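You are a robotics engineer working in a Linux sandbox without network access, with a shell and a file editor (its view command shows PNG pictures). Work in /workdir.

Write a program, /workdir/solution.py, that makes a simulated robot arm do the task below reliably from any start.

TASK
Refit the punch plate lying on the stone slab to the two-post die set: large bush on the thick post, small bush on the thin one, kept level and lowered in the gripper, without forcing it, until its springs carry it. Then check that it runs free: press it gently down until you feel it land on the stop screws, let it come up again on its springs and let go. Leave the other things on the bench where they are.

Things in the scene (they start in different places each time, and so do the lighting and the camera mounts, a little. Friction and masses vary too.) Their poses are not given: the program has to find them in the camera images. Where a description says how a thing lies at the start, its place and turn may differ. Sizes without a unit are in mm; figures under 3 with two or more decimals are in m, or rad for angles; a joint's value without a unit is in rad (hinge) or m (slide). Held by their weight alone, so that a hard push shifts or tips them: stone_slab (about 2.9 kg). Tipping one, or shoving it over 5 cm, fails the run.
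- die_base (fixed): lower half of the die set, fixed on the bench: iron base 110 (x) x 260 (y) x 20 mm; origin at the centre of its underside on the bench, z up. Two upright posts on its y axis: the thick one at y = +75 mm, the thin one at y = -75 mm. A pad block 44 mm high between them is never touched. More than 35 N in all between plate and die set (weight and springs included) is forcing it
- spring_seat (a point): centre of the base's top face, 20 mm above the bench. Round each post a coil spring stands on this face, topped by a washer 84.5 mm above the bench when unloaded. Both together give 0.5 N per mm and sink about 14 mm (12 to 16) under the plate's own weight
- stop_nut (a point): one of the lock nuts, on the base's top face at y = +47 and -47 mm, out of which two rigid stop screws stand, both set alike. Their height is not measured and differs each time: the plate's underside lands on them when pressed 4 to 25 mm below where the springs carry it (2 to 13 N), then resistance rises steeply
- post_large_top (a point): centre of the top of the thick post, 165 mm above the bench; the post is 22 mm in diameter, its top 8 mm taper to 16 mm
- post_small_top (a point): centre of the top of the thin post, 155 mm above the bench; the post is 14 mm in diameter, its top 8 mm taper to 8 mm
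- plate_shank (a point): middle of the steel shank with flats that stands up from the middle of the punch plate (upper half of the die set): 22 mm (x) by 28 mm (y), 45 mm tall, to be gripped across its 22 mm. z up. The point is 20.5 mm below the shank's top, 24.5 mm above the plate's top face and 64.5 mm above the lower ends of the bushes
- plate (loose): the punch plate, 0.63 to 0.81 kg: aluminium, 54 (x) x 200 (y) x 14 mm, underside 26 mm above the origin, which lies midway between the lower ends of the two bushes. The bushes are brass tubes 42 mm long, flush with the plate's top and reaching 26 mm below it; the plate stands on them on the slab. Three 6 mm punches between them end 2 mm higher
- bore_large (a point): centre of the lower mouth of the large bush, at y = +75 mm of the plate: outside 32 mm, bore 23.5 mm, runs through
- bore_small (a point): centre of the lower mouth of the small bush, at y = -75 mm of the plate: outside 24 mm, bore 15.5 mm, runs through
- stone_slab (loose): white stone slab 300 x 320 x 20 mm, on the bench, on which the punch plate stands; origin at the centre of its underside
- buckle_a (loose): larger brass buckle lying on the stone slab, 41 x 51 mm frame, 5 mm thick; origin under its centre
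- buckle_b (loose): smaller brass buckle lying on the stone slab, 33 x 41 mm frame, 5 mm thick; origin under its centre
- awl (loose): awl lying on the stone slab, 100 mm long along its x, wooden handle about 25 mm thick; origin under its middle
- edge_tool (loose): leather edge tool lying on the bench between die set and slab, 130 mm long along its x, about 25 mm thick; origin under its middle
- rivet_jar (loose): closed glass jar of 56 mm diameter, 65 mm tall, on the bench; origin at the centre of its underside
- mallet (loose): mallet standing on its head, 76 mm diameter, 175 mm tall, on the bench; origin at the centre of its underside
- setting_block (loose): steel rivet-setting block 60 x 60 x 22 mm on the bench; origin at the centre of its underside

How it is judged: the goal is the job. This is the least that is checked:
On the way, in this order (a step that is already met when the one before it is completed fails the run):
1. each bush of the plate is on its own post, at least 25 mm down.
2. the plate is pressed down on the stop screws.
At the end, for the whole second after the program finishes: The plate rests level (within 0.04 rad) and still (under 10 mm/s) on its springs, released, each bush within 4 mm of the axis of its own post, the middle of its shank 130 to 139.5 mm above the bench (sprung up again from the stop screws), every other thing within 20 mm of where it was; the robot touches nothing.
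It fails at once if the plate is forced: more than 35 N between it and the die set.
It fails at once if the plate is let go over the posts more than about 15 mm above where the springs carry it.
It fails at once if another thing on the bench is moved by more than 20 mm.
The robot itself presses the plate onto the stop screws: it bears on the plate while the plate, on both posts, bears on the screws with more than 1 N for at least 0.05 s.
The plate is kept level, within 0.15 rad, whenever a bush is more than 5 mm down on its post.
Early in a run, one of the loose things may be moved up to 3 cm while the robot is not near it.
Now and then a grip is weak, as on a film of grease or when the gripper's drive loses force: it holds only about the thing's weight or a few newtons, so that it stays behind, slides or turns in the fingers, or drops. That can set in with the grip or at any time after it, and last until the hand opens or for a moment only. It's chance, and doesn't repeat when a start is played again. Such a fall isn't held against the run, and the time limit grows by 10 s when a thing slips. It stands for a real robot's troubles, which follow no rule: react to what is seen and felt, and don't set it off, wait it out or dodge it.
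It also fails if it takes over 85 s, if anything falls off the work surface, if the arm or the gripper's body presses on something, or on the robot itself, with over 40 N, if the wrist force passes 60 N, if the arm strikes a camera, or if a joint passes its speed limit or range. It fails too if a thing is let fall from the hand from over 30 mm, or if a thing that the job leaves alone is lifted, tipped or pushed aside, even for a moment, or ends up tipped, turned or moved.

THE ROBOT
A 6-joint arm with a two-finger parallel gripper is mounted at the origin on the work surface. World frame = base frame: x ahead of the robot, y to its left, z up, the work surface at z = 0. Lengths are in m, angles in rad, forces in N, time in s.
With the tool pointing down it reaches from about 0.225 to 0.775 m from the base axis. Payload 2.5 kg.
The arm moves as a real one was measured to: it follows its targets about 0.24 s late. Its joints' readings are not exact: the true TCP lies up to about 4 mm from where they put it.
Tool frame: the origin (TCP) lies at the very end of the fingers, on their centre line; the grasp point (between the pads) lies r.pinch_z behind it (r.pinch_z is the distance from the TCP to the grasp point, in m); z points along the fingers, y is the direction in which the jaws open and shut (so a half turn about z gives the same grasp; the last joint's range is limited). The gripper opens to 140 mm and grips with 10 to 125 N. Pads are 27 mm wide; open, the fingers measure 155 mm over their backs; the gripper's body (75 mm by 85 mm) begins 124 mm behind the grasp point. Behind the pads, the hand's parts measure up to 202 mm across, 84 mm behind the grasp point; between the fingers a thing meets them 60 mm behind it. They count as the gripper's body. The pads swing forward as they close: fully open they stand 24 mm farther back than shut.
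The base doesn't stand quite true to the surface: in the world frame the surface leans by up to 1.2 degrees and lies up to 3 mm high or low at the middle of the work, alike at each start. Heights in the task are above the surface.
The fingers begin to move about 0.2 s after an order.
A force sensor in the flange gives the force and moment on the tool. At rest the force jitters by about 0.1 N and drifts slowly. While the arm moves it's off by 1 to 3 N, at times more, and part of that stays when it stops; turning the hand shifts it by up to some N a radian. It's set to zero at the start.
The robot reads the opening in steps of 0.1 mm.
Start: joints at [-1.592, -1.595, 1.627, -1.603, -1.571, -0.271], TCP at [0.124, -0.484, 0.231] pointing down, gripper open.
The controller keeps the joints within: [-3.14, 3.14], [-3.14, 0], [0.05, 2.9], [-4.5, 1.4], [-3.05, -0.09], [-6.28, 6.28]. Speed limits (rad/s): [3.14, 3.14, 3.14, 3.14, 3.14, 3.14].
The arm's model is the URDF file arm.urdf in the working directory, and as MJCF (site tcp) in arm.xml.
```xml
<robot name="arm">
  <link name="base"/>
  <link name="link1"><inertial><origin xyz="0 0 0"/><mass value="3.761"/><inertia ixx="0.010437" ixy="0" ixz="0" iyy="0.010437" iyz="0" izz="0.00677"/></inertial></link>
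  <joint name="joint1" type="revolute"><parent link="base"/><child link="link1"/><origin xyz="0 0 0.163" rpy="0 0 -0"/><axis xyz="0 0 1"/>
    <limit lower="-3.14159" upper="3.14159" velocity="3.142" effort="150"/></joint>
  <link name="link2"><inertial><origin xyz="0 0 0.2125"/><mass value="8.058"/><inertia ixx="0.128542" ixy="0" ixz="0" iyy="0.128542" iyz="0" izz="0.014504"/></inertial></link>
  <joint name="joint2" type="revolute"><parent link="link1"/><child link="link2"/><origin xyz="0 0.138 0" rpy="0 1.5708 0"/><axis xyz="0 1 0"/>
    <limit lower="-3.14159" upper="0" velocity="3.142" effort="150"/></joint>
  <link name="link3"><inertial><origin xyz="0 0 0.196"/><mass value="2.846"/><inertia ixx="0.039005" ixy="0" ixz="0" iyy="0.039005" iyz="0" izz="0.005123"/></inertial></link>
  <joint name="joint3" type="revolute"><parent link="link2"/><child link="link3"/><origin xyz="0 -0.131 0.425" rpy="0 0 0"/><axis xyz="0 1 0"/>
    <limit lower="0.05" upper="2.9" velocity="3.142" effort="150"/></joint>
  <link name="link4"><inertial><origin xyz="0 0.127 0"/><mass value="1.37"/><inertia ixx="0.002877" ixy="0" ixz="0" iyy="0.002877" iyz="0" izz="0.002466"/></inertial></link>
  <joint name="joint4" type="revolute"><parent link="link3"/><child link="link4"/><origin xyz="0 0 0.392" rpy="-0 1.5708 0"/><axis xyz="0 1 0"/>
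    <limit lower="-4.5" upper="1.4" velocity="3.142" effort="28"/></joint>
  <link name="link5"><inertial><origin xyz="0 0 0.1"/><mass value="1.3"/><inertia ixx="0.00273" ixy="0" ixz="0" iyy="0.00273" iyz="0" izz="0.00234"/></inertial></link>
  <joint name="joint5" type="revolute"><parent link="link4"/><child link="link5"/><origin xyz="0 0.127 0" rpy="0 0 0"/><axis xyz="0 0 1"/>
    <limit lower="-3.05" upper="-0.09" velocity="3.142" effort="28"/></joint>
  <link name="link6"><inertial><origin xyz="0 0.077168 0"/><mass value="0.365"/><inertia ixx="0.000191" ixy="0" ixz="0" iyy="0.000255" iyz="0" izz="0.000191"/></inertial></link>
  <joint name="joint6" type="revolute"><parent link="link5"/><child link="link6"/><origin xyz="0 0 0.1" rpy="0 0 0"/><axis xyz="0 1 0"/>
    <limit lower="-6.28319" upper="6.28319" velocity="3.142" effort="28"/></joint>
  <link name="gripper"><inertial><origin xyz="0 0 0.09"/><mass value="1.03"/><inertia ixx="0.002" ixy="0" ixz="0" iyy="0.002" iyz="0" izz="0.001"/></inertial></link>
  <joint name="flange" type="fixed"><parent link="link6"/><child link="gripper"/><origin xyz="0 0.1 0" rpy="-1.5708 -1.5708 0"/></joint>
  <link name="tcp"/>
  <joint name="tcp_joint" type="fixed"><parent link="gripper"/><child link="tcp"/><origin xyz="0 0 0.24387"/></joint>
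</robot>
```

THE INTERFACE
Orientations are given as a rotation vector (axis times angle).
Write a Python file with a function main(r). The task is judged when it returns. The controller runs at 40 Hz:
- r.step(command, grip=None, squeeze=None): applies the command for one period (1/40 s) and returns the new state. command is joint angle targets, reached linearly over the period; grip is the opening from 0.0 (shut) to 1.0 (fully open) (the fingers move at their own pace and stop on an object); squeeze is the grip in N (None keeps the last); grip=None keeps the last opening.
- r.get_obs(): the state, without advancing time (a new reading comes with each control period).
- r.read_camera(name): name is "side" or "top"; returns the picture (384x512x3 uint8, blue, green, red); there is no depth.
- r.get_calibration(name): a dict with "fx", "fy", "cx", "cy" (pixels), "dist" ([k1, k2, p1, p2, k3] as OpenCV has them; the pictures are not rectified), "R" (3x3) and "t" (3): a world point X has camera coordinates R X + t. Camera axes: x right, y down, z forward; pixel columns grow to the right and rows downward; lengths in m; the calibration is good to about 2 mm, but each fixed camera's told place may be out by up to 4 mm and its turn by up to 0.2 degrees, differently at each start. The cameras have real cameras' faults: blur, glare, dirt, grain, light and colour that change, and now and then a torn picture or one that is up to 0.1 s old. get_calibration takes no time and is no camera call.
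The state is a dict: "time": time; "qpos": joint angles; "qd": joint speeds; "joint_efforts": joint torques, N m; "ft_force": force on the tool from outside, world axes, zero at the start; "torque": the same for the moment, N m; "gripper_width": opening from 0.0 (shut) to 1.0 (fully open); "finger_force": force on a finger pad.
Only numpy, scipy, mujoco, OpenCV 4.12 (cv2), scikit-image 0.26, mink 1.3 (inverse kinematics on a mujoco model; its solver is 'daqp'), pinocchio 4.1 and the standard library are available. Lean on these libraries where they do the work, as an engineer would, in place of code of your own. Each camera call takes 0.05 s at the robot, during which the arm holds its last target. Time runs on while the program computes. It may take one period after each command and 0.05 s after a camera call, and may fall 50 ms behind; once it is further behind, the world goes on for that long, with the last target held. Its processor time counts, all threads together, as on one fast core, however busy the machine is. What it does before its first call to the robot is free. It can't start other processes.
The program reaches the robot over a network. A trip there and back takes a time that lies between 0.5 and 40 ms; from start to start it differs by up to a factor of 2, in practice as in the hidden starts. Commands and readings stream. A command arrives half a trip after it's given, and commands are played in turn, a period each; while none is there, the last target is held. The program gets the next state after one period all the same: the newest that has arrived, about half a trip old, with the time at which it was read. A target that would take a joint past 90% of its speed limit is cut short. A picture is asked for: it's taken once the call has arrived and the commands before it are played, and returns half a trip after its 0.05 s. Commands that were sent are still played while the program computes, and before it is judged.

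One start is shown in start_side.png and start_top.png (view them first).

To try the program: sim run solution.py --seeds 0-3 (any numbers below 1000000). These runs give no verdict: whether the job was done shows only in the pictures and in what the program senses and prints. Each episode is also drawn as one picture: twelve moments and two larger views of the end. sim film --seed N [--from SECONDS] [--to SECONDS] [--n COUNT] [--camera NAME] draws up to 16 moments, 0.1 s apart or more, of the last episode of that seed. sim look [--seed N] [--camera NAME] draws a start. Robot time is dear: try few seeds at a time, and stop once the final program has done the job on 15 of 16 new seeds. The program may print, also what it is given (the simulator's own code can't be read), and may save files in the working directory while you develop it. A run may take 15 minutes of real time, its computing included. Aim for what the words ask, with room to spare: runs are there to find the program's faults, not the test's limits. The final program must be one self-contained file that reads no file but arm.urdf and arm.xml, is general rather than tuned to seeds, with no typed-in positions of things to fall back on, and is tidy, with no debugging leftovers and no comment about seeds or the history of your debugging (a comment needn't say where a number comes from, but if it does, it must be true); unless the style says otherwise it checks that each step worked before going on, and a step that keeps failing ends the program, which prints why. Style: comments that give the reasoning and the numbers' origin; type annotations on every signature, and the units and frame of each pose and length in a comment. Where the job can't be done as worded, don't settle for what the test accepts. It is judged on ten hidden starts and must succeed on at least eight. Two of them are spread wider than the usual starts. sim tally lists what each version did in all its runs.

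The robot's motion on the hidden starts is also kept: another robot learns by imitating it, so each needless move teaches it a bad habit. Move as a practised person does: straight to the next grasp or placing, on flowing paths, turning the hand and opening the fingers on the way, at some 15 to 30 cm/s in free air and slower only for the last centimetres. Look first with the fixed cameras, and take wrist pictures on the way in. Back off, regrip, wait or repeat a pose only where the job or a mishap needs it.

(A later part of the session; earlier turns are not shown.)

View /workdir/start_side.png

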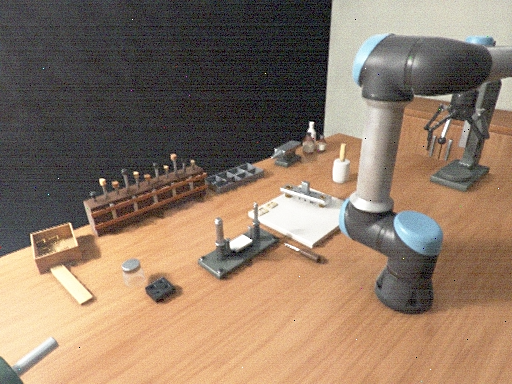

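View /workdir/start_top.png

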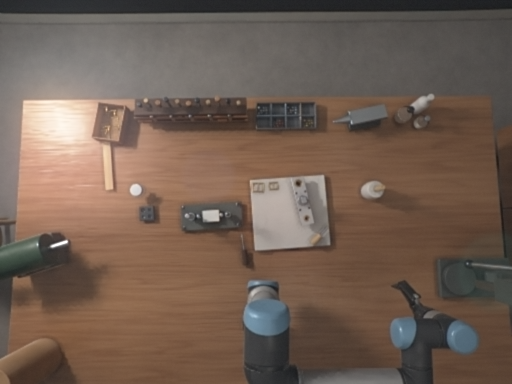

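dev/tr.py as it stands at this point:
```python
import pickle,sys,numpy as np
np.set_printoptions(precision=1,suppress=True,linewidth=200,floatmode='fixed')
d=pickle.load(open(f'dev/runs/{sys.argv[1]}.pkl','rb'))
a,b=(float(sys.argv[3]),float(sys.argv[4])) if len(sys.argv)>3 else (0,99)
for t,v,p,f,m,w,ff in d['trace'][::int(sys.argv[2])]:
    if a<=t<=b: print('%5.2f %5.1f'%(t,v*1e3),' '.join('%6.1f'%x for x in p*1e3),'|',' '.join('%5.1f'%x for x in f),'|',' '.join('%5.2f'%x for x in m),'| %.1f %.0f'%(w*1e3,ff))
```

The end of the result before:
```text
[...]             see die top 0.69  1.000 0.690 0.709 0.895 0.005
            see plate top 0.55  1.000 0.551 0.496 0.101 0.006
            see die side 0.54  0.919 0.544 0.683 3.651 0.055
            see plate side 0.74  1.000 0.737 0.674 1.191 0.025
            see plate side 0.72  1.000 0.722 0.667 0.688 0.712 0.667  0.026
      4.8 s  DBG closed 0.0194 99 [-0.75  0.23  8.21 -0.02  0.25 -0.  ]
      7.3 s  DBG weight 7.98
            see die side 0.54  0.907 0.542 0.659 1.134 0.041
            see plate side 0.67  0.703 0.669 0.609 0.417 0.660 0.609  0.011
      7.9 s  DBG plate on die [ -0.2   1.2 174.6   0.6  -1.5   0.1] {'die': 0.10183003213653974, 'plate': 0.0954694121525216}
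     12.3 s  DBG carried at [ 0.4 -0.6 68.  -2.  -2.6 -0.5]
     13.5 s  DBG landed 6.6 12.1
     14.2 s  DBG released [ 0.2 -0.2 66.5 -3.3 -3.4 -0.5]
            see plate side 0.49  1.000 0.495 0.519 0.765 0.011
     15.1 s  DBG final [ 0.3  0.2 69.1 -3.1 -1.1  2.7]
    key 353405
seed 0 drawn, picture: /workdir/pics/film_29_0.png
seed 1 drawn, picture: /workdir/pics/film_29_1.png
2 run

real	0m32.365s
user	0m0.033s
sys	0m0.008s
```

```bash
cd /workdir; python dev/tr.py 143624 4; python dev/tr.py 353405 1 12.2 15
```

View /workdir/pics/film_29_0.png

```text
 7.77 -14.0    2.8    2.7  173.5    0.5    0.2   -1.0 |   0.2   0.5   0.2 | -0.10  0.04  0.00 | 19.5 98
 7.87 -14.0    1.5    1.6  171.3    0.2    0.2   -0.5 |   0.2   0.4   0.1 | -0.11  0.08  0.00 | 19.5 98
 7.97 -14.0    0.7    0.8  169.5    0.1    0.0   -0.3 |  -0.1   0.5   0.3 | -0.16 -0.00 -0.00 | 19.5 98
 8.07 -14.0    0.3    0.4  167.8    0.1    0.0   -0.1 |  -0.0   0.0   0.1 | -0.01  0.02  0.00 | 19.5 98
 8.17 -14.0    0.1    0.2  166.3    0.0   -0.0   -0.1 |  -0.0   0.2   0.4 | -0.03 -0.02  0.00 | 19.5 98
 8.27 -14.0    0.0    0.2  164.8    0.0   -0.0   -0.1 |  -0.1   0.1   0.5 | -0.03 -0.01  0.00 | 19.5 98
 8.37 -14.0   -0.0    0.1  163.4    0.0   -0.0   -0.0 |  -0.1  -0.1   0.7 |  0.02 -0.03 -0.00 | 19.5 98
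 8.47 -14.0   -0.0    0.1  162.0    0.0   -0.0   -0.0 |  -0.2  -0.1   0.4 |  0.04 -0.06  0.00 | 19.5 98
 8.57 -14.0   -0.1    0.1  160.6   -0.0    0.1    0.0 |  -0.3  -0.1   0.5 | -0.06  0.04  0.03 | 19.5 98
 8.67 -11.0   -0.2    0.0  159.2   -0.2    0.4    0.1 |  -1.4  -1.6   1.2 |  0.07  0.22  0.12 | 19.5 98
 8.77   0.2   -0.3   -0.1  158.0   -0.3    0.2    0.2 |  -2.4  -3.0   4.5 | -0.07  0.41  0.21 | 19.5 98
 8.87 -12.6   -0.5   -0.2  156.6   -0.6    0.8    0.2 |  -2.6  -1.8   0.2 | -0.22  0.26  0.19 | 19.5 98
 8.97 -11.3   -0.5   -0.2  155.8   -0.6    0.7    0.2 |  -2.2  -1.9   0.8 | -0.17  0.25  0.17 | 19.5 98
 9.07 -11.0   -0.5   -0.3  154.9   -0.5    0.6    0.2 |  -2.1  -1.8   1.0 | -0.14  0.23  0.16 | 19.5 98
 9.17 -11.8   -0.6   -0.3  153.9   -0.4    0.6    0.2 |  -1.8  -1.7   0.8 | -0.11  0.20  0.14 | 19.5 98
 9.27 -12.7   -0.6   -0.4  152.8   -0.4    0.5    0.3 |  -1.6  -1.5   0.6 | -0.06  0.17  0.12 | 19.5 98
 9.37 -13.5   -0.7   -0.4  151.7   -0.3    0.4    0.5 |  -1.1  -0.9   0.6 | -0.11  0.18  0.10 | 19.5 98
 9.47 -13.2   -0.7   -0.4  150.5   -0.2    0.3    0.7 |  -1.1  -0.8   0.8 | -0.09  0.11  0.09 | 19.5 98
 9.57 -14.0   -0.7   -0.5  149.2   -0.2    0.3    0.9 |  -0.8  -0.7   0.1 | -0.06  0.13  0.08 | 19.5 98
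 9.67 -14.0   -0.7   -0.5  147.9   -0.2    0.2    1.1 |  -0.3  -0.8   0.6 | -0.01  0.23  0.06 | 19.5 98
 9.77 -13.2   -0.8   -0.5  146.6   -0.1    0.3    1.2 |  -1.2  -0.7   0.7 | -0.03  0.11 -0.02 | 19.5 98
 9.87 -13.7   -0.8   -0.5  145.2   -0.1    0.4    1.2 |  -1.2  -0.5   0.6 | -0.04  0.22 -0.06 | 19.5 98
 9.97 -13.6   -0.8   -0.5  143.8   -0.1    0.5    1.2 |  -1.5  -0.4   0.6 | -0.08  0.16 -0.08 | 19.5 98
10.07 -29.0   -0.9   -0.5  142.4   -0.1    0.4    1.2 |  -1.7  -0.4   0.5 | -0.05  0.09 -0.08 | 19.5 98
10.17 -44.0   -0.9   -0.5  140.8   -0.1    0.4    1.2 |  -1.2  -0.1   0.6 | -0.12  0.22 -0.07 | 19.5 98
10.27 -59.0   -0.9   -0.5  138.4   -0.0    0.3    1.1 |  -1.8  -0.4   0.9 | -0.09  0.07 -0.07 | 19.5 98
10.37 -60.0   -0.9   -0.5  134.8   -0.1    0.4    1.1 |  -1.5  -0.9   0.7 |  0.01  0.21 -0.08 | 19.5 98
10.47 -60.0   -1.0   -0.5  130.1   -0.1    0.4    1.0 |  -2.0  -0.3   1.0 | -0.20  0.12 -0.07 | 19.5 98
10.57 -60.0   -1.0   -0.5  124.7   -0.2    0.5    1.0 |  -1.4  -0.9   0.8 | -0.06  0.27 -0.06 | 19.5 98
10.67 -60.0   -1.0   -0.6  119.0   -0.3    0.6    1.0 |  -1.1  -1.5   0.7 |  0.07  0.29 -0.04 | 19.5 98
10.77 -54.6   -1.0   -0.6  113.1   -0.4    0.7    0.9 |  -1.2  -1.1   1.2 |  0.00  0.22 -0.05 | 19.5 98
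10.87 -57.6   -1.1   -0.6  107.3   -0.3    0.9    0.9 |  -1.3  -1.1   0.3 |  0.07  0.11 -0.09 | 19.5 98
10.97 -50.0   -1.1   -0.6  101.5   -0.3    1.0    0.8 |  -0.5  -0.6   0.1 | -0.01  0.22 -0.08 | 19.5 98
11.07 -42.3   -1.0   -0.6   95.9   -0.3    1.0    0.8 |  -0.2  -0.4   0.4 |  0.03  0.15 -0.05 | 19.5 98
11.17 -35.1   -1.0   -0.6   90.7   -0.2    1.0    0.7 |  -0.7  -0.6   0.1 |  0.13 -0.12 -0.02 | 19.5 98
11.27 -28.7   -1.0   -0.6   86.0   -0.2    1.0    0.6 |  -0.5   0.2  -0.5 | -0.07 -0.11 -0.01 | 19.5 98
11.37 -23.3   -0.9   -0.5   82.1   -0.1    0.7    0.6 |  -0.4  -0.3   1.3 |  0.08 -0.07 -0.01 | 19.5 98
11.47 -18.8   -0.8   -0.5   78.9    0.2    0.4    0.6 |  -0.1  -0.8   2.5 |  0.14  0.03 -0.02 | 19.5 98
11.57 -15.1   -0.8   -0.5   76.3    0.3    0.2    0.6 |  -0.4  -0.6   4.2 |  0.03  0.03 -0.01 | 19.5 98
11.67 -10.0   -0.8   -0.4   74.1    0.4    0.0    0.6 |  -0.8  -0.8   6.1 |  0.04 -0.00 -0.02 | 19.5 98
11.77 -10.0   -0.7   -0.4   72.4    0.5   -0.1    0.6 |  -0.6  -1.1   6.7 |  0.04  0.11 -0.03 | 19.5 98
11.87 -10.0   -0.7   -0.4   71.0    0.6   -0.2    0.6 |  -0.9  -1.2   7.3 |  0.02  0.09 -0.03 | 19.5 98
11.97  -7.7   -0.7   -0.4   69.9    0.6   -0.3    0.6 |  -0.6  -0.8   8.1 | -0.10  0.21 -0.04 | 19.5 99
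12.07  -7.6   -0.7   -0.4   68.9    0.7   -0.4    0.6 |  -1.0  -1.2   8.3 | -0.02  0.14 -0.03 | 19.5 99
12.17  -7.4   -0.7   -0.4   68.0    0.8   -0.4    0.6 |  -1.0  -1.0   8.9 | -0.07  0.17 -0.03 | 19.5 99
12.27  -7.3   -0.7   -0.4   67.2    0.8   -0.5    0.6 |  -1.3  -1.0   9.3 | -0.09  0.09 -0.03 | 19.5 99
12.37  -7.1   -0.6   -0.4   66.4    0.9   -0.6    0.6 |  -1.3  -0.9   9.7 | -0.12  0.10 -0.03 | 19.5 99
12.47  -7.0   -0.6   -0.4   65.7    0.9   -0.6    0.6 |  -1.7  -0.8  10.1 | -0.13 -0.03 -0.03 | 19.5 99
12.57  -6.9   -0.6   -0.4   65.0    1.0   -0.7    0.6 |  -1.2  -0.8  10.4 | -0.13  0.10 -0.02 | 19.5 99
12.67  -6.8   -0.6   -0.4   64.4    1.0   -0.8    0.6 |  -1.2  -0.9  11.0 | -0.11  0.08 -0.01 | 19.5 99
12.77  -6.7   -0.6   -0.4   63.7    1.1   -0.9    0.6 |  -1.1  -1.0  11.1 | -0.07  0.06 -0.02 | 19.5 99
12.87  -6.6   -0.6   -0.4   63.0    1.1   -1.0    0.6 |  -1.0  -0.9  11.4 | -0.09  0.07 -0.02 | 19.5 99
12.97  -6.5   -0.6   -0.4   62.4    1.2   -1.1    0.6 |  -0.9  -1.1  11.7 | -0.05  0.09 -0.01 | 19.5 99
13.07  -6.3   -0.6   -0.4   61.8    1.2   -1.1    0.6 |  -0.7  -1.1  12.2 | -0.06  0.15 -0.01 | 19.5 99
13.17  -6.3   -0.6   -0.4   61.1    1.3   -1.2    0.6 |  -0.8  -1.0  12.5 | -0.06  0.12 -0.02 | 19.5 99
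13.27  -6.2   -0.6   -0.4   60.5    1.3   -1.3    0.6 |  -1.0  -1.1  12.8 | -0.04  0.09 -0.01 | 19.5 99
13.37  -6.1   -0.6   -0.4   59.9    1.4   -1.3    0.6 |  -1.0  -1.3  13.0 | -0.00  0.09 -0.01 | 19.5 99
13.47  -6.0   -0.6   -0.4   59.3    1.4   -1.4    0.6 |  -1.4  -1.0  13.4 | -0.09 -0.01 -0.01 | 19.5 99
13.57  -6.0   -0.6   -0.4   58.7    1.5   -1.4    0.6 |  -1.5  -0.9  13.7 | -0.09 -0.04 -0.02 | 19.5 99
13.67  -6.0   -0.6   -0.4   58.1    1.5   -1.5    0.6 |  -1.2  -1.2  13.7 | -0.03  0.02 -0.02 | 19.5 99
13.77  -5.8   -0.6   -0.4   57.6    1.6   -1.6    0.6 |  -1.2  -1.1  14.1 | -0.03  0.03 -0.01 | 19.5 99
13.87  -5.7   -0.6   -0.4   57.0    1.6   -1.7    0.6 |  -1.0  -1.2  14.4 | -0.00  0.06 -0.01 | 19.5 99
13.97  -5.6   -0.6   -0.4   56.5    1.7   -1.8    0.6 |  -1.3  -1.1  14.7 | -0.01 -0.04 -0.01 | 19.5 99
14.07  -5.5   -0.6   -0.4   55.9    1.7   -1.8    0.6 |  -1.2  -0.8  15.1 | -0.08 -0.02 -0.01 | 19.5 99
14.17  -5.5   -0.6   -0.4   55.4    1.8   -1.9    0.6 |  -1.0  -0.9  15.2 | -0.05  0.03 -0.01 | 19.5 99
14.27  -5.3   -0.6   -0.4   54.8    1.8   -2.0    0.6 |  -1.0  -0.9  15.6 | -0.04  0.00 -0.00 | 19.5 99
14.37  -5.3   -0.6   -0.4   54.3    1.9   -2.0    0.6 |  -1.2  -0.9  15.9 | -0.04 -0.04 -0.00 | 19.5 99
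14.47  -0.2   -0.5   -0.4   54.0    2.0   -2.4    0.6 |  -1.8  -2.3  19.7 | -0.07  0.11  0.02 | 19.5 100
14.57   3.8   -0.4   -0.4   53.8    2.3   -2.8    0.5 |  -2.9  -3.5  23.5 |  0.01  0.15 -0.05 | 19.5 100
14.67   4.9   -0.4   -0.4   53.8    2.5   -3.1    0.5 |  -3.3  -4.1  25.2 |  0.05  0.21 -0.07 | 19.5 100
14.77  15.0   -0.5   -0.4   53.8    2.7   -3.1    0.5 |  -2.1  -2.8  23.0 |  0.10  0.12 -0.04 | 19.5 100
14.87  30.0   -0.6   -0.5   54.0    2.8   -2.9    0.6 |  -0.3  -0.1  18.3 |  0.20 -0.09 -0.02 | 19.5 100
14.97  30.0   -0.7   -0.6   55.0    2.7   -2.8    0.6 |   1.1   1.1  15.2 |  0.32 -0.20 -0.01 | 19.5 99
15.07  30.0   -0.8   -0.6   56.9    2.9   -2.8    0.6 |   1.0   1.5  14.2 |  0.33 -0.33 -0.02 | 19.5 99
15.17  24.2   -0.9   -0.7   59.3    2.9   -2.8    0.6 |   0.8   1.6  13.3 |  0.22 -0.31 -0.00 | 19.5 99
15.27  17.4   -0.9   -0.8   61.9    3.1   -3.0    0.6 |   1.3   1.6  11.9 |  0.17 -0.16 -0.00 | 19.5 99
15.37  11.8   -1.0   -0.8   64.2    3.3   -3.2    0.6 |   1.0   1.0  10.6 |  0.24 -0.22 -0.01 | 19.5 99
15.47   9.3   -1.0   -0.8   66.2    3.4   -3.3    0.6 |   0.9   0.9   9.9 |  0.24 -0.20 -0.01 | 19.5 99
15.57   0.0   -1.1   -0.9   67.7    3.5   -3.4    0.6 |   0.8   0.7   9.0 |  0.25 -0.23 -0.01 | 19.5 99
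15.67   0.0   -1.1   -0.9   68.8    3.7   -3.5    0.6 |   1.5   0.9   8.5 |  0.17 -0.01 -0.00 | 19.5 99
15.77   0.0   -1.1   -0.9   69.4    3.9   -3.6    0.6 |   1.4   1.2   8.1 |  0.09 -0.03 -0.00 | 19.5 99
15.87   0.0   -1.1   -0.9   69.7    4.0   -3.7    0.6 |   1.1   1.1   7.7 |  0.10 -0.11 -0.00 | 21.7 16
12.21 -10.0    0.4   -0.6   69.3   -2.0   -2.5   -0.5 |   0.1   0.5   7.2 |  0.02 -0.11 -0.01 | 19.3 98
12.23 -10.0    0.4   -0.6   69.0   -2.0   -2.5   -0.5 |   0.0   0.7   7.4 |  0.00 -0.13 -0.03 | 19.3 98
12.26 -10.0    0.4   -0.6   68.8   -2.0   -2.6   -0.5 |  -0.0   0.9   7.6 | -0.04 -0.14 -0.04 | 19.3 98
12.28 -10.0    0.4   -0.6   68.5   -2.0   -2.6   -0.5 |  -0.1   1.0   7.7 | -0.06 -0.14 -0.02 | 19.3 99
12.31 -10.0    0.4   -0.6   68.3   -2.0   -2.6   -0.5 |   0.0   0.9   7.7 | -0.02 -0.12 -0.01 | 19.3 99
12.33 -10.0    0.4   -0.6   68.0   -2.0   -2.6   -0.5 |   0.0   0.8   7.8 |  0.02 -0.11 -0.04 | 19.3 99
12.36  -7.6    0.4   -0.6   67.8   -2.1   -2.6   -0.5 |   0.0   0.6   8.1 |  0.07 -0.10 -0.04 | 19.3 99
12.38  -7.6    0.4   -0.6   67.5   -2.1   -2.6   -0.5 |  -0.0   0.6   8.2 |  0.08 -0.10 -0.01 | 19.3 99
12.41  -7.6    0.4   -0.6   67.3   -2.1   -2.6   -0.5 |  -0.1   0.8   8.2 |  0.06 -0.11 -0.03 | 19.3 99
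12.43  -7.5    0.4   -0.6   67.0   -2.1   -2.6   -0.5 |  -0.2   0.7   8.5 |  0.07 -0.15 -0.05 | 19.3 99
12.46  -7.5    0.4   -0.6   66.8   -2.1   -2.7   -0.5 |  -0.4   0.7   8.7 |  0.09 -0.18 -0.03 | 19.3 99
12.48  -7.4    0.5   -0.6   66.6   -2.1   -2.7   -0.5 |  -0.3   0.8   8.8 |  0.09 -0.18 -0.01 | 19.3 99
12.51  -7.4    0.5   -0.6   66.4   -2.1   -2.7   -0.5 |  -0.4   1.0   9.0 |  0.03 -0.18 -0.03 | 19.3 99
12.53  -7.3    0.5   -0.6   66.1   -2.2   -2.7   -0.5 |  -0.4   1.1   9.2 |  0.01 -0.18 -0.04 | 19.3 99
12.56  -7.3    0.5   -0.6   65.9   -2.2   -2.7   -0.5 |  -0.4   1.1   9.3 |  0.02 -0.17 -0.01 | 19.3 99
12.58  -7.3    0.5   -0.6   65.7   -2.2   -2.7   -0.5 |  -0.2   1.0   9.3 |  0.06 -0.12 -0.01 | 19.3 99
12.61  -7.3    0.5   -0.6   65.5   -2.2   -2.7   -0.5 |  -0.1   1.2   9.3 |  0.03 -0.08 -0.04 | 19.3 99
12.63  -7.2    0.5   -0.6   65.3   -2.2   -2.7   -0.5 |  -0.1   1.4   9.4 | -0.01 -0.10 -0.04 | 19.3 99
12.66  -7.1    0.5   -0.6   65.1   -2.2   -2.7   -0.5 |  -0.3   1.3   9.8 | -0.00 -0.13 -0.01 | 19.3 99
12.68  -7.1    0.5   -0.6   64.9   -2.2   -2.8   -0.5 |  -0.4   1.3   9.9 |  0.01 -0.16 -0.02 | 19.3 99
12.71  -7.1    0.5   -0.6   64.8   -2.2   -2.8   -0.5 |  -0.4   1.3   9.9 |  0.02 -0.15 -0.04 | 19.3 99
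12.73  -7.0    0.5   -0.6   64.6   -2.3   -2.8   -0.5 |  -0.3   1.3  10.2 |  0.04 -0.14 -0.04 | 19.3 99
12.76  -7.0    0.5   -0.6   64.4   -2.3   -2.8   -0.5 |  -0.4   1.2  10.3 |  0.07 -0.16 -0.01 | 19.3 99
12.78  -7.0    0.5   -0.6   64.2   -2.3   -2.8   -0.5 |  -0.5   1.4  10.3 |  0.02 -0.18 -0.02 | 19.3 99
12.81  -7.0    0.5   -0.6   64.0   -2.3   -2.8   -0.5 |  -0.5   1.5  10.3 | -0.00 -0.19 -0.04 | 19.3 99
12.83  -7.0    0.5   -0.6   63.8   -2.3   -2.8   -0.5 |  -0.5   1.5  10.2 | -0.00 -0.17 -0.04 | 19.3 99
12.86  -7.0    0.5   -0.6   63.7   -2.3   -2.8   -0.5 |  -0.4   1.5  10.2 |  0.01 -0.14 -0.02 | 19.3 99
12.88  -7.0    0.5   -0.6   63.5   -2.3   -2.8   -0.5 |  -0.4   1.4  10.3 |  0.03 -0.15 -0.02 | 19.3 99
12.91  -6.9    0.5   -0.6   63.3   -2.3   -2.8   -0.5 |  -0.3   1.4  10.4 |  0.04 -0.11 -0.04 | 19.3 99
12.93  -7.0    0.5   -0.6   63.2   -2.4   -2.9   -0.5 |  -0.2   1.3  10.4 |  0.05 -0.08 -0.04 | 19.3 99
12.96  -6.9    0.5   -0.6   63.0   -2.4   -2.9   -0.5 |  -0.2   1.5  10.5 |  0.03 -0.07 -0.02 | 19.3 99
12.98  -6.8    0.5   -0.6   62.8   -2.4   -2.9   -0.5 |  -0.2   1.5  10.7 |  0.02 -0.07 -0.02 | 19.3 99
13.01  -6.9    0.5   -0.6   62.6   -2.4   -2.9   -0.5 |  -0.2   1.3  10.7 |  0.08 -0.08 -0.04 | 19.3 99
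13.03  -6.8    0.5   -0.6   62.5   -2.4   -2.9   -0.4 |  -0.3   1.1  10.8 |  0.13 -0.12 -0.04 | 19.3 99
13.06  -6.7    0.5   -0.6   62.3   -2.4   -2.9   -0.5 |  -0.4   1.2  11.0 |  0.10 -0.14 -0.02 | 19.3 99
13.08  -6.8    0.5   -0.6   62.1   -2.5   -2.9   -0.5 |  -0.4   1.4  11.1 |  0.07 -0.14 -0.01 | 19.3 99
13.11  -6.8    0.5   -0.6   62.0   -2.5   -2.9   -0.5 |  -0.4   1.5  11.0 |  0.04 -0.15 -0.04 | 19.3 99
13.13  -6.7    0.5   -0.6   61.8   -2.5   -2.9   -0.5 |  -0.3   1.6  11.2 |  0.01 -0.12 -0.05 | 19.3 99
13.16  -6.6    0.5   -0.6   61.6   -2.5   -3.0   -0.4 |  -0.3   1.5  11.4 |  0.04 -0.10 -0.02 | 19.3 99
13.18  -6.7    0.5   -0.6   61.5   -2.5   -3.0   -0.4 |  -0.4   1.4  11.4 |  0.07 -0.14 -0.01 | 19.3 99
13.21  -5.7    0.6   -0.7   61.4   -2.7   -3.1   -0.4 |  -0.6   2.0  12.9 |  0.04 -0.12 -0.02 | 19.3 99
13.23   0.9    0.6   -0.7   61.3   -2.9   -3.2   -0.4 |  -0.9   2.6  15.4 |  0.01 -0.06 -0.02 | 19.3 100
13.26   1.9    0.6   -0.8   61.3   -3.2   -3.3   -0.4 |  -1.1   2.7  16.9 |  0.02 -0.04 -0.01 | 19.3 100
13.28   4.4    0.7   -0.9   61.2   -3.5   -3.5   -0.4 |  -1.2   3.2  18.7 | -0.03 -0.00 -0.01 | 19.3 100
13.31   6.0    0.7   -1.0   61.2   -3.8   -3.6   -0.4 |  -1.4   3.6  20.8 | -0.05  0.05 -0.01 | 19.3 100
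13.33   6.0    0.8   -1.0   61.2   -4.0   -3.7   -0.4 |  -1.5   3.7  22.3 | -0.00  0.10 -0.01 | 19.3 100
13.36   6.0    0.8   -1.1   61.2   -4.2   -3.8   -0.4 |  -1.8   3.8  23.4 |  0.03  0.10 -0.01 | 19.3 100
13.38   6.0    0.8   -1.1   61.2   -4.3   -3.9   -0.4 |  -2.0   3.9  24.3 |  0.06  0.10 -0.01 | 19.3 100
13.41   6.0    0.8   -1.1   61.2   -4.4   -4.0   -0.4 |  -2.0   4.0  24.7 |  0.06  0.11  0.00 | 19.3 100
13.43   6.0    0.8   -1.1   61.2   -4.4   -4.0   -0.4 |  -2.1   3.9  24.6 |  0.07  0.09 -0.00 | 19.3 100
13.46   6.0    0.8   -1.0   61.2   -4.5   -4.0   -0.4 |  -2.0   3.6  24.1 |  0.08  0.07 -0.01 | 19.3 100
13.48   3.8    0.8   -1.0   61.2   -4.5   -4.0   -0.4 |  -1.6   3.2  23.3 |  0.04  0.08 -0.01 | 19.3 100
13.51   7.5    0.8   -1.0   61.3   -4.5   -4.0   -0.4 |  -1.2   2.5  22.0 |  0.05  0.04  0.00 | 19.3 100
13.53  11.2    0.8   -1.0   61.3   -4.4   -4.0   -0.4 |  -0.9   1.9  20.7 | -0.00 -0.03  0.00 | 19.3 100
13.56  15.0    0.7   -0.9   61.3   -4.4   -4.0   -0.4 |  -0.5   1.3  19.2 | -0.07 -0.06  0.00 | 19.3 99
13.58  18.8    0.7   -0.9   61.3   -4.2   -3.9   -0.4 |  -0.1   0.6  17.6 | -0.10 -0.09  0.00 | 19.3 99
13.61  22.5    0.7   -0.8   61.3   -4.0   -3.8   -0.5 |   0.0   0.0  15.8 | -0.12 -0.18 -0.01 | 19.3 99
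13.63  26.2    0.6   -0.8   61.4   -3.9   -3.7   -0.5 |   0.4  -0.6  13.7 | -0.14 -0.21 -0.00 | 19.3 99
13.66  30.0    0.6   -0.7   61.5   -3.8   -3.6   -0.5 |   0.9  -1.3  11.8 | -0.16 -0.22  0.00 | 19.3 99
13.68  22.6    0.5   -0.7   61.6   -3.7   -3.5   -0.5 |   1.0  -1.6  11.0 | -0.18 -0.23  0.01 | 19.3 99
13.71  15.2    0.5   -0.6   61.9   -3.6   -3.5   -0.5 |   1.0  -1.5  10.8 | -0.19 -0.18  0.01 | 19.3 99
13.73  11.7    0.5   -0.6   62.2   -3.5   -3.4   -0.5 |   0.9  -1.5  10.6 | -0.20 -0.20  0.01 | 19.3 99
13.76  10.9    0.5   -0.6   62.5   -3.5   -3.4   -0.5 |   0.8  -1.3  10.5 | -0.23 -0.23 -0.00 | 19.3 99
13.78  10.3    0.5   -0.6   62.9   -3.5   -3.4   -0.5 |   0.8  -1.3  10.4 | -0.24 -0.21 -0.01 | 19.3 99
13.81   9.8    0.4   -0.6   63.3   -3.6   -3.4   -0.5 |   0.8  -1.4  10.3 | -0.22 -0.22 -0.01 | 19.3 99
13.83   8.9    0.4   -0.6   63.7   -3.6   -3.5   -0.6 |   0.9  -1.6   9.9 | -0.18 -0.20  0.01 | 19.3 99
13.86   7.8    0.4   -0.6   64.1   -3.6   -3.5   -0.6 |   1.1  -1.8   9.5 | -0.14 -0.13  0.02 | 19.3 99
13.88   0.0    0.4   -0.5   64.4   -3.6   -3.5   -0.5 |   1.0  -1.4   9.2 | -0.20 -0.12  0.00 | 19.3 99
13.91   0.0    0.4   -0.5   64.7   -3.6   -3.5   -0.5 |   0.8  -1.4   9.2 | -0.21 -0.14 -0.01 | 19.3 99
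13.93   0.0    0.4   -0.5   65.1   -3.6   -3.5   -0.6 |   0.7  -1.5   9.1 | -0.16 -0.16  0.00 | 19.3 99
13.96   0.0    0.4   -0.5   65.3   -3.6   -3.5   -0.6 |   0.5  -1.3   8.9 | -0.23 -0.18  0.02 | 19.3 99
13.98   0.0    0.4   -0.5   65.6   -3.6   -3.5   -0.6 |   0.4  -1.1   8.8 | -0.29 -0.21  0.01 | 19.3 99
14.01   0.0    0.4   -0.5   65.8   -3.7   -3.6   -0.6 |   0.4  -1.1   8.9 | -0.29 -0.20 -0.01 | 19.3 99
14.03   0.0    0.4   -0.5   66.0   -3.7   -3.6   -0.6 |   0.5  -1.3   8.7 | -0.23 -0.17 -0.01 | 19.3 99
14.06   0.0    0.4   -0.5   66.1   -3.7   -3.6   -0.6 |   0.5  -1.4   8.5 | -0.22 -0.16  0.01 | 19.3 99
14.08   0.0    0.4   -0.5   66.2   -3.8   -3.6   -0.6 |   0.5  -1.3   8.4 | -0.23 -0.14  0.02 | 19.3 99
14.11   0.0    0.4   -0.5   66.4   -3.8   -3.7   -0.6 |   0.5  -1.3   8.4 | -0.23 -0.12 -0.01 | 19.3 99
14.13   0.0    0.4   -0.5   66.4   -3.9   -3.7   -0.6 |   0.4  -1.3   8.5 | -0.23 -0.14 -0.02 | 19.3 99
14.16   0.0    0.4   -0.6   66.5   -4.0   -3.8   -0.6 |   0.3  -1.3   8.4 | -0.23 -0.17  0.01 | 19.3 99
14.18   0.0    0.4   -0.5   66.5   -3.9   -3.9   -0.6 |   0.3  -1.2   8.3 | -0.25 -0.15  0.02 | 23.4 0
14.21   0.0    0.3   -0.3   66.5   -3.5   -3.6   -0.5 |   0.7  -0.9   8.4 | -0.04  0.04  0.01 | 29.3 0
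14.23   0.0    0.2   -0.2   66.5   -3.3   -3.4   -0.5 |   0.4  -0.3   7.7 |  0.08  0.09  0.00 | 35.4 0
```

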